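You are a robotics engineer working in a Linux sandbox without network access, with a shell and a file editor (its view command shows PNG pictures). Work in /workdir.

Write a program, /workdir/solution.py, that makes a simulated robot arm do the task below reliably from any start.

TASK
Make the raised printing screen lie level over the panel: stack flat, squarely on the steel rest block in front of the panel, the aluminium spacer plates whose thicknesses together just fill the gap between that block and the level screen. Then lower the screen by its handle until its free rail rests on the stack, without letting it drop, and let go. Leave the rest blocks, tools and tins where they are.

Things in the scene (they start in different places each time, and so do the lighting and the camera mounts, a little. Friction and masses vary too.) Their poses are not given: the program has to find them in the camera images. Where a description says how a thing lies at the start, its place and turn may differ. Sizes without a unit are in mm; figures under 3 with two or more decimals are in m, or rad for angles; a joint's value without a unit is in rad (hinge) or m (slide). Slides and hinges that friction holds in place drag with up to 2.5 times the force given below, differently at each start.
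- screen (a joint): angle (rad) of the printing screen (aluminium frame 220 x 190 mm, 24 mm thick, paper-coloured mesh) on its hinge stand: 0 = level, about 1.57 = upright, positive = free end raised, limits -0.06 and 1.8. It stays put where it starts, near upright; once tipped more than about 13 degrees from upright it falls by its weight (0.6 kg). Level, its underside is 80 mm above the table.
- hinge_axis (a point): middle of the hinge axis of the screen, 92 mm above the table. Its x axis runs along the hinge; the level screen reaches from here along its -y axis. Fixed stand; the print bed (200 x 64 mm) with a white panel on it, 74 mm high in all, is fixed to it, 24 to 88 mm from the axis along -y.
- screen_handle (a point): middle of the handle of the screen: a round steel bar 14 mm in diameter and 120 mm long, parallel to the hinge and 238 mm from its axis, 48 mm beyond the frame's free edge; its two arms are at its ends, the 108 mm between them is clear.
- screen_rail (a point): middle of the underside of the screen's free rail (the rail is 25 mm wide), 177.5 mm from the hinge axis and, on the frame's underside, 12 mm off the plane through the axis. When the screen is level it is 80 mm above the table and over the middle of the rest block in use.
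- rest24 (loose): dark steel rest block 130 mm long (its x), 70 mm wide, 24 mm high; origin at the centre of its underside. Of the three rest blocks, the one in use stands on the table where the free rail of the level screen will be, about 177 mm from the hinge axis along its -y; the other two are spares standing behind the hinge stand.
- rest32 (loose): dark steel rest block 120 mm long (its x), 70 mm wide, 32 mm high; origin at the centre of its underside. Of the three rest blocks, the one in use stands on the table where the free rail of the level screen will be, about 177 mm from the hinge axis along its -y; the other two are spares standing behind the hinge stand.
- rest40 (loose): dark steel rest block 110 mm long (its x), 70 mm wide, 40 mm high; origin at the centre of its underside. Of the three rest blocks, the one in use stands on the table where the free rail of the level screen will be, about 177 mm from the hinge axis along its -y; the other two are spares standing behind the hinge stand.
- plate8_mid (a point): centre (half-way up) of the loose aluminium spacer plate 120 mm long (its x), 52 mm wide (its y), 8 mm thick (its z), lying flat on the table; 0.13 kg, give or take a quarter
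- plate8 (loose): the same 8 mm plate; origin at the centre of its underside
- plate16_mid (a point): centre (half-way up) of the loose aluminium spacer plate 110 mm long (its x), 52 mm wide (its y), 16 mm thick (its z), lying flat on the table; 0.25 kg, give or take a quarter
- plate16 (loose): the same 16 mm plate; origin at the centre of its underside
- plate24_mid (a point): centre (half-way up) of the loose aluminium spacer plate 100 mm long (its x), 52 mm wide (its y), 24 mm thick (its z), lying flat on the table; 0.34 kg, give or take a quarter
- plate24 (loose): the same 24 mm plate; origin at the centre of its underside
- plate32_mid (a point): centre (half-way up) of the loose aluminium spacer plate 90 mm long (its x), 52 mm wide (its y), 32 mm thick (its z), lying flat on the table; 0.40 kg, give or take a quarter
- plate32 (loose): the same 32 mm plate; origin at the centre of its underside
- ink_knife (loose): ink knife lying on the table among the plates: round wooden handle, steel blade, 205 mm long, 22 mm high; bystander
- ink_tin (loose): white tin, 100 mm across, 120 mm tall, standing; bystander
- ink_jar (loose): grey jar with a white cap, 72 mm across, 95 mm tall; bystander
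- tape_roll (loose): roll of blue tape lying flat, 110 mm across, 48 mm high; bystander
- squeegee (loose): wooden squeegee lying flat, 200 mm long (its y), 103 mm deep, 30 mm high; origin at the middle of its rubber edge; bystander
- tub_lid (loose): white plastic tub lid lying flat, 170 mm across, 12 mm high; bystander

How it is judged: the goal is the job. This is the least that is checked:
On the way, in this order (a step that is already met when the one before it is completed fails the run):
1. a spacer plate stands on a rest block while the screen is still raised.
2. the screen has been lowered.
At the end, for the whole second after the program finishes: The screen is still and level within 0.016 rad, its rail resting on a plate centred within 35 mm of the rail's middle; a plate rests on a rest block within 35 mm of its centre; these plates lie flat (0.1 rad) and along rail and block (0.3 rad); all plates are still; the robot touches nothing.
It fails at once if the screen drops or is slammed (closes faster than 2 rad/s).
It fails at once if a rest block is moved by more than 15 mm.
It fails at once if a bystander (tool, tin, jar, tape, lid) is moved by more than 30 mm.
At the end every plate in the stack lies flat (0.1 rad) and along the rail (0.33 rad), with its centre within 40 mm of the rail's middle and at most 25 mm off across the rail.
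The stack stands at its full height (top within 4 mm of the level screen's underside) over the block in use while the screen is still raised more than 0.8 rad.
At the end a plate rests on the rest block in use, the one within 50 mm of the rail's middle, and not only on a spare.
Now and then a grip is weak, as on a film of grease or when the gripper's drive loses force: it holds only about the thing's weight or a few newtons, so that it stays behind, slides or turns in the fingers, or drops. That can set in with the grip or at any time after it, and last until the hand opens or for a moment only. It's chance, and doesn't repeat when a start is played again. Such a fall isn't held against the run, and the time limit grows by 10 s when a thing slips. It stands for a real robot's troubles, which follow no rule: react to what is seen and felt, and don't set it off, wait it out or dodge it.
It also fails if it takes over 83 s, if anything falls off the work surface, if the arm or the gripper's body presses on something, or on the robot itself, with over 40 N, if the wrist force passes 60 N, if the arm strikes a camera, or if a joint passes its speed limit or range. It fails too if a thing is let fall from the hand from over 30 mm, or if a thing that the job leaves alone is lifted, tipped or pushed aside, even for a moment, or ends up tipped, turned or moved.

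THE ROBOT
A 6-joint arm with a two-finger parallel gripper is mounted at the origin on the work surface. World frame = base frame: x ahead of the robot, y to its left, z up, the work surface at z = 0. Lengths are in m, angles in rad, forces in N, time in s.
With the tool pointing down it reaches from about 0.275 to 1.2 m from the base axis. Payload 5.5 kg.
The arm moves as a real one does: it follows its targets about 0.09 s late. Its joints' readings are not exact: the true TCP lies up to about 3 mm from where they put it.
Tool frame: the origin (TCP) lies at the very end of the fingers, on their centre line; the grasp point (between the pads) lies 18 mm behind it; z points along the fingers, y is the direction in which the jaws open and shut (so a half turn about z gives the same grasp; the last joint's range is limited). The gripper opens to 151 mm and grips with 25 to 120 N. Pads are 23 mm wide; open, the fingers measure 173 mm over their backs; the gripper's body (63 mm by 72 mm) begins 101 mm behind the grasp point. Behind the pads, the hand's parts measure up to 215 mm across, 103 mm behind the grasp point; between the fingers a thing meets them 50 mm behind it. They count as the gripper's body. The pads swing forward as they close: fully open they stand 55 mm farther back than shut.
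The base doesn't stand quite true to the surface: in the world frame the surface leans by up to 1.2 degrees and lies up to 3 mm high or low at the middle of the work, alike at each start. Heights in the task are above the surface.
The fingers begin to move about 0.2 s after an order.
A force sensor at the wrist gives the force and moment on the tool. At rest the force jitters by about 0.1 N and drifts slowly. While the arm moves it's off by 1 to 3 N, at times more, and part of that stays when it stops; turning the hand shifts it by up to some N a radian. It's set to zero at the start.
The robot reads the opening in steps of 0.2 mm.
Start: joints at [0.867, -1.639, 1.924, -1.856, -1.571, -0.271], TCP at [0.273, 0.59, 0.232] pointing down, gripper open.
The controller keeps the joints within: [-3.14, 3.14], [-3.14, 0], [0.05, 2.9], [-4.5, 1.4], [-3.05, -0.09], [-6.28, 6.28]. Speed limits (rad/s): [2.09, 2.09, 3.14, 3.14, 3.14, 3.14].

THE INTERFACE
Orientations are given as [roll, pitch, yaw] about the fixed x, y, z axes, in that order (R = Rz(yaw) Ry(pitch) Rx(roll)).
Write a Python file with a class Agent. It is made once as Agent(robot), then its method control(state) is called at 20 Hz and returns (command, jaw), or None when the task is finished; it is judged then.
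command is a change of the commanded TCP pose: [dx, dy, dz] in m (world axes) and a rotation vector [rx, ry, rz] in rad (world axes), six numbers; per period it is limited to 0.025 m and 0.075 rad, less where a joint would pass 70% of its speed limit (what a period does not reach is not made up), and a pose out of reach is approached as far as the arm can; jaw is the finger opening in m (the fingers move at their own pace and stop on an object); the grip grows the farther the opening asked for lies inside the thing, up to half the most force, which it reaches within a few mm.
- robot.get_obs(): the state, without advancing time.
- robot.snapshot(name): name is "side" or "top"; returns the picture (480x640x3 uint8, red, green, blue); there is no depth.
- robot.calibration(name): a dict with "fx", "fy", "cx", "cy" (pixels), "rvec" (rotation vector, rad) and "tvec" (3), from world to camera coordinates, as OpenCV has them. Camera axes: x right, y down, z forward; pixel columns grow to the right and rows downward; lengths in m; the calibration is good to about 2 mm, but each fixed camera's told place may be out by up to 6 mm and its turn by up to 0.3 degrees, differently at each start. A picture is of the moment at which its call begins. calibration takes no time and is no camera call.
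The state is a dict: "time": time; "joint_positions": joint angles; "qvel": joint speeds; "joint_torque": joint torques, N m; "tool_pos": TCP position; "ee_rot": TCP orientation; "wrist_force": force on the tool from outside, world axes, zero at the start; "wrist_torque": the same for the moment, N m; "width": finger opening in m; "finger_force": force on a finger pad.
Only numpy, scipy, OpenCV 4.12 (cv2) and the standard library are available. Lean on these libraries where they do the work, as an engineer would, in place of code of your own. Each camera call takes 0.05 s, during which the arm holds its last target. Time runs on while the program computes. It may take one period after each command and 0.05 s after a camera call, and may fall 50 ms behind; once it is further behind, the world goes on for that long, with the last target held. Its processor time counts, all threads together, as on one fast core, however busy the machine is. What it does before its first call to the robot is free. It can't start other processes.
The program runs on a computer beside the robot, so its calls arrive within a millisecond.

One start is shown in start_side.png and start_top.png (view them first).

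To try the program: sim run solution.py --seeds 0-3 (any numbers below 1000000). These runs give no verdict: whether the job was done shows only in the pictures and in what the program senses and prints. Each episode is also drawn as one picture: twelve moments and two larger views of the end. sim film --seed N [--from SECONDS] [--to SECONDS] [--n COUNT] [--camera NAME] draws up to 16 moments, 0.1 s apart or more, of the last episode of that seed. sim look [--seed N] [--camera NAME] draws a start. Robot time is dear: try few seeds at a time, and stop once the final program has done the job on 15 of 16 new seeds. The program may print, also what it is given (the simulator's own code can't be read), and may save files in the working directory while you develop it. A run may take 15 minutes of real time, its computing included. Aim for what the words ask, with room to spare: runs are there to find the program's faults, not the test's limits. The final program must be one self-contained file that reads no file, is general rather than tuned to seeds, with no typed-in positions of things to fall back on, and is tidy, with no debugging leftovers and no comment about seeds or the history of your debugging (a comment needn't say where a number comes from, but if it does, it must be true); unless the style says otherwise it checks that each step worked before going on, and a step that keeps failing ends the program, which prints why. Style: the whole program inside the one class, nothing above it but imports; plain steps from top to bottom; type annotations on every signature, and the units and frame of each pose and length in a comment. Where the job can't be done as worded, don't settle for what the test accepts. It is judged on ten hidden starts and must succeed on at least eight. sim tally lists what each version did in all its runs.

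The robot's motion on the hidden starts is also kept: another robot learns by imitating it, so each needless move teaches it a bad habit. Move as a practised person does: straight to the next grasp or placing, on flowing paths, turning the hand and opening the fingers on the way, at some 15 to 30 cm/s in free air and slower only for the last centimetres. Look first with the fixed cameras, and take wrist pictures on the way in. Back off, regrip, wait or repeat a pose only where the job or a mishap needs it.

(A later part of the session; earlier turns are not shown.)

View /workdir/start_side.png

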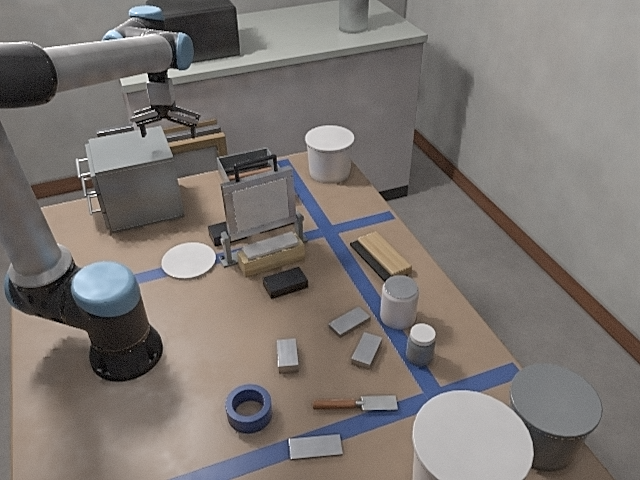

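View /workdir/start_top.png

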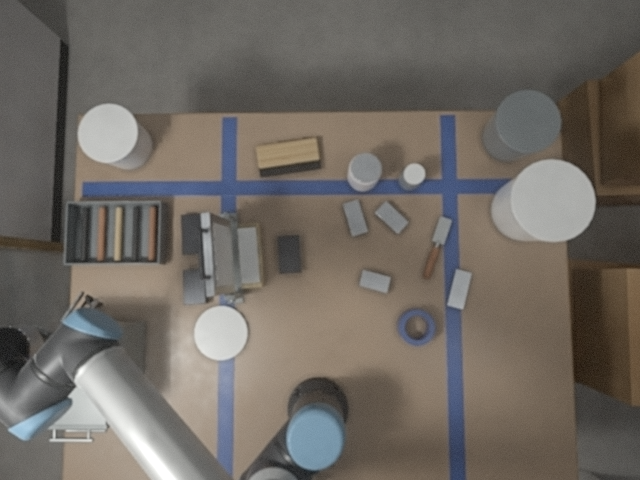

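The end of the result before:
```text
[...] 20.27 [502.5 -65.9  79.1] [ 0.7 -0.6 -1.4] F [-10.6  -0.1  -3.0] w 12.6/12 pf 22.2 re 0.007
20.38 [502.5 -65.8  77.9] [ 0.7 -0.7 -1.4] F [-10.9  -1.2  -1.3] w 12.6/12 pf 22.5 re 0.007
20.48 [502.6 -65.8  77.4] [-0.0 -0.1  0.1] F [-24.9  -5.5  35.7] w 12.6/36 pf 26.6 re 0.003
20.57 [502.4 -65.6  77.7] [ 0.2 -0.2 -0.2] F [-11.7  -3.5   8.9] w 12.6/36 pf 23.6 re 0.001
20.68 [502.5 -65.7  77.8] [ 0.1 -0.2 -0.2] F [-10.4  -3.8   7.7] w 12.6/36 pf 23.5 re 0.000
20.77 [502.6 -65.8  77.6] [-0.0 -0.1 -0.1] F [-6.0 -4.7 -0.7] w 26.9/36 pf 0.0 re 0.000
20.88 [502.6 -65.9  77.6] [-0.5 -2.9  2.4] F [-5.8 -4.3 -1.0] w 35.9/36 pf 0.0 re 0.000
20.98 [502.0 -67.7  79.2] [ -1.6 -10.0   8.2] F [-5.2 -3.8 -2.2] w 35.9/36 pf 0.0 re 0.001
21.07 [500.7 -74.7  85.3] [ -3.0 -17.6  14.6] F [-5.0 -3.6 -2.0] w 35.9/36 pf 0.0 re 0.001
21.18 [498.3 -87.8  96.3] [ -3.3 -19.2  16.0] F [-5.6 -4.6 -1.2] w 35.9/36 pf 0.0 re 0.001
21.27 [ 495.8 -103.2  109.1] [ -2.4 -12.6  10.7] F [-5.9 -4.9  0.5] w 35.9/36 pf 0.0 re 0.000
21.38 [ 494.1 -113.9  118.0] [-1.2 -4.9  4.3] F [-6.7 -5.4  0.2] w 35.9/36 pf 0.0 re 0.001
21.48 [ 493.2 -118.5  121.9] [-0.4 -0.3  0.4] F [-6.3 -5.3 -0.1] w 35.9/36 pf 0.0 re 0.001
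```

View /workdir/pics/film_52_0.png

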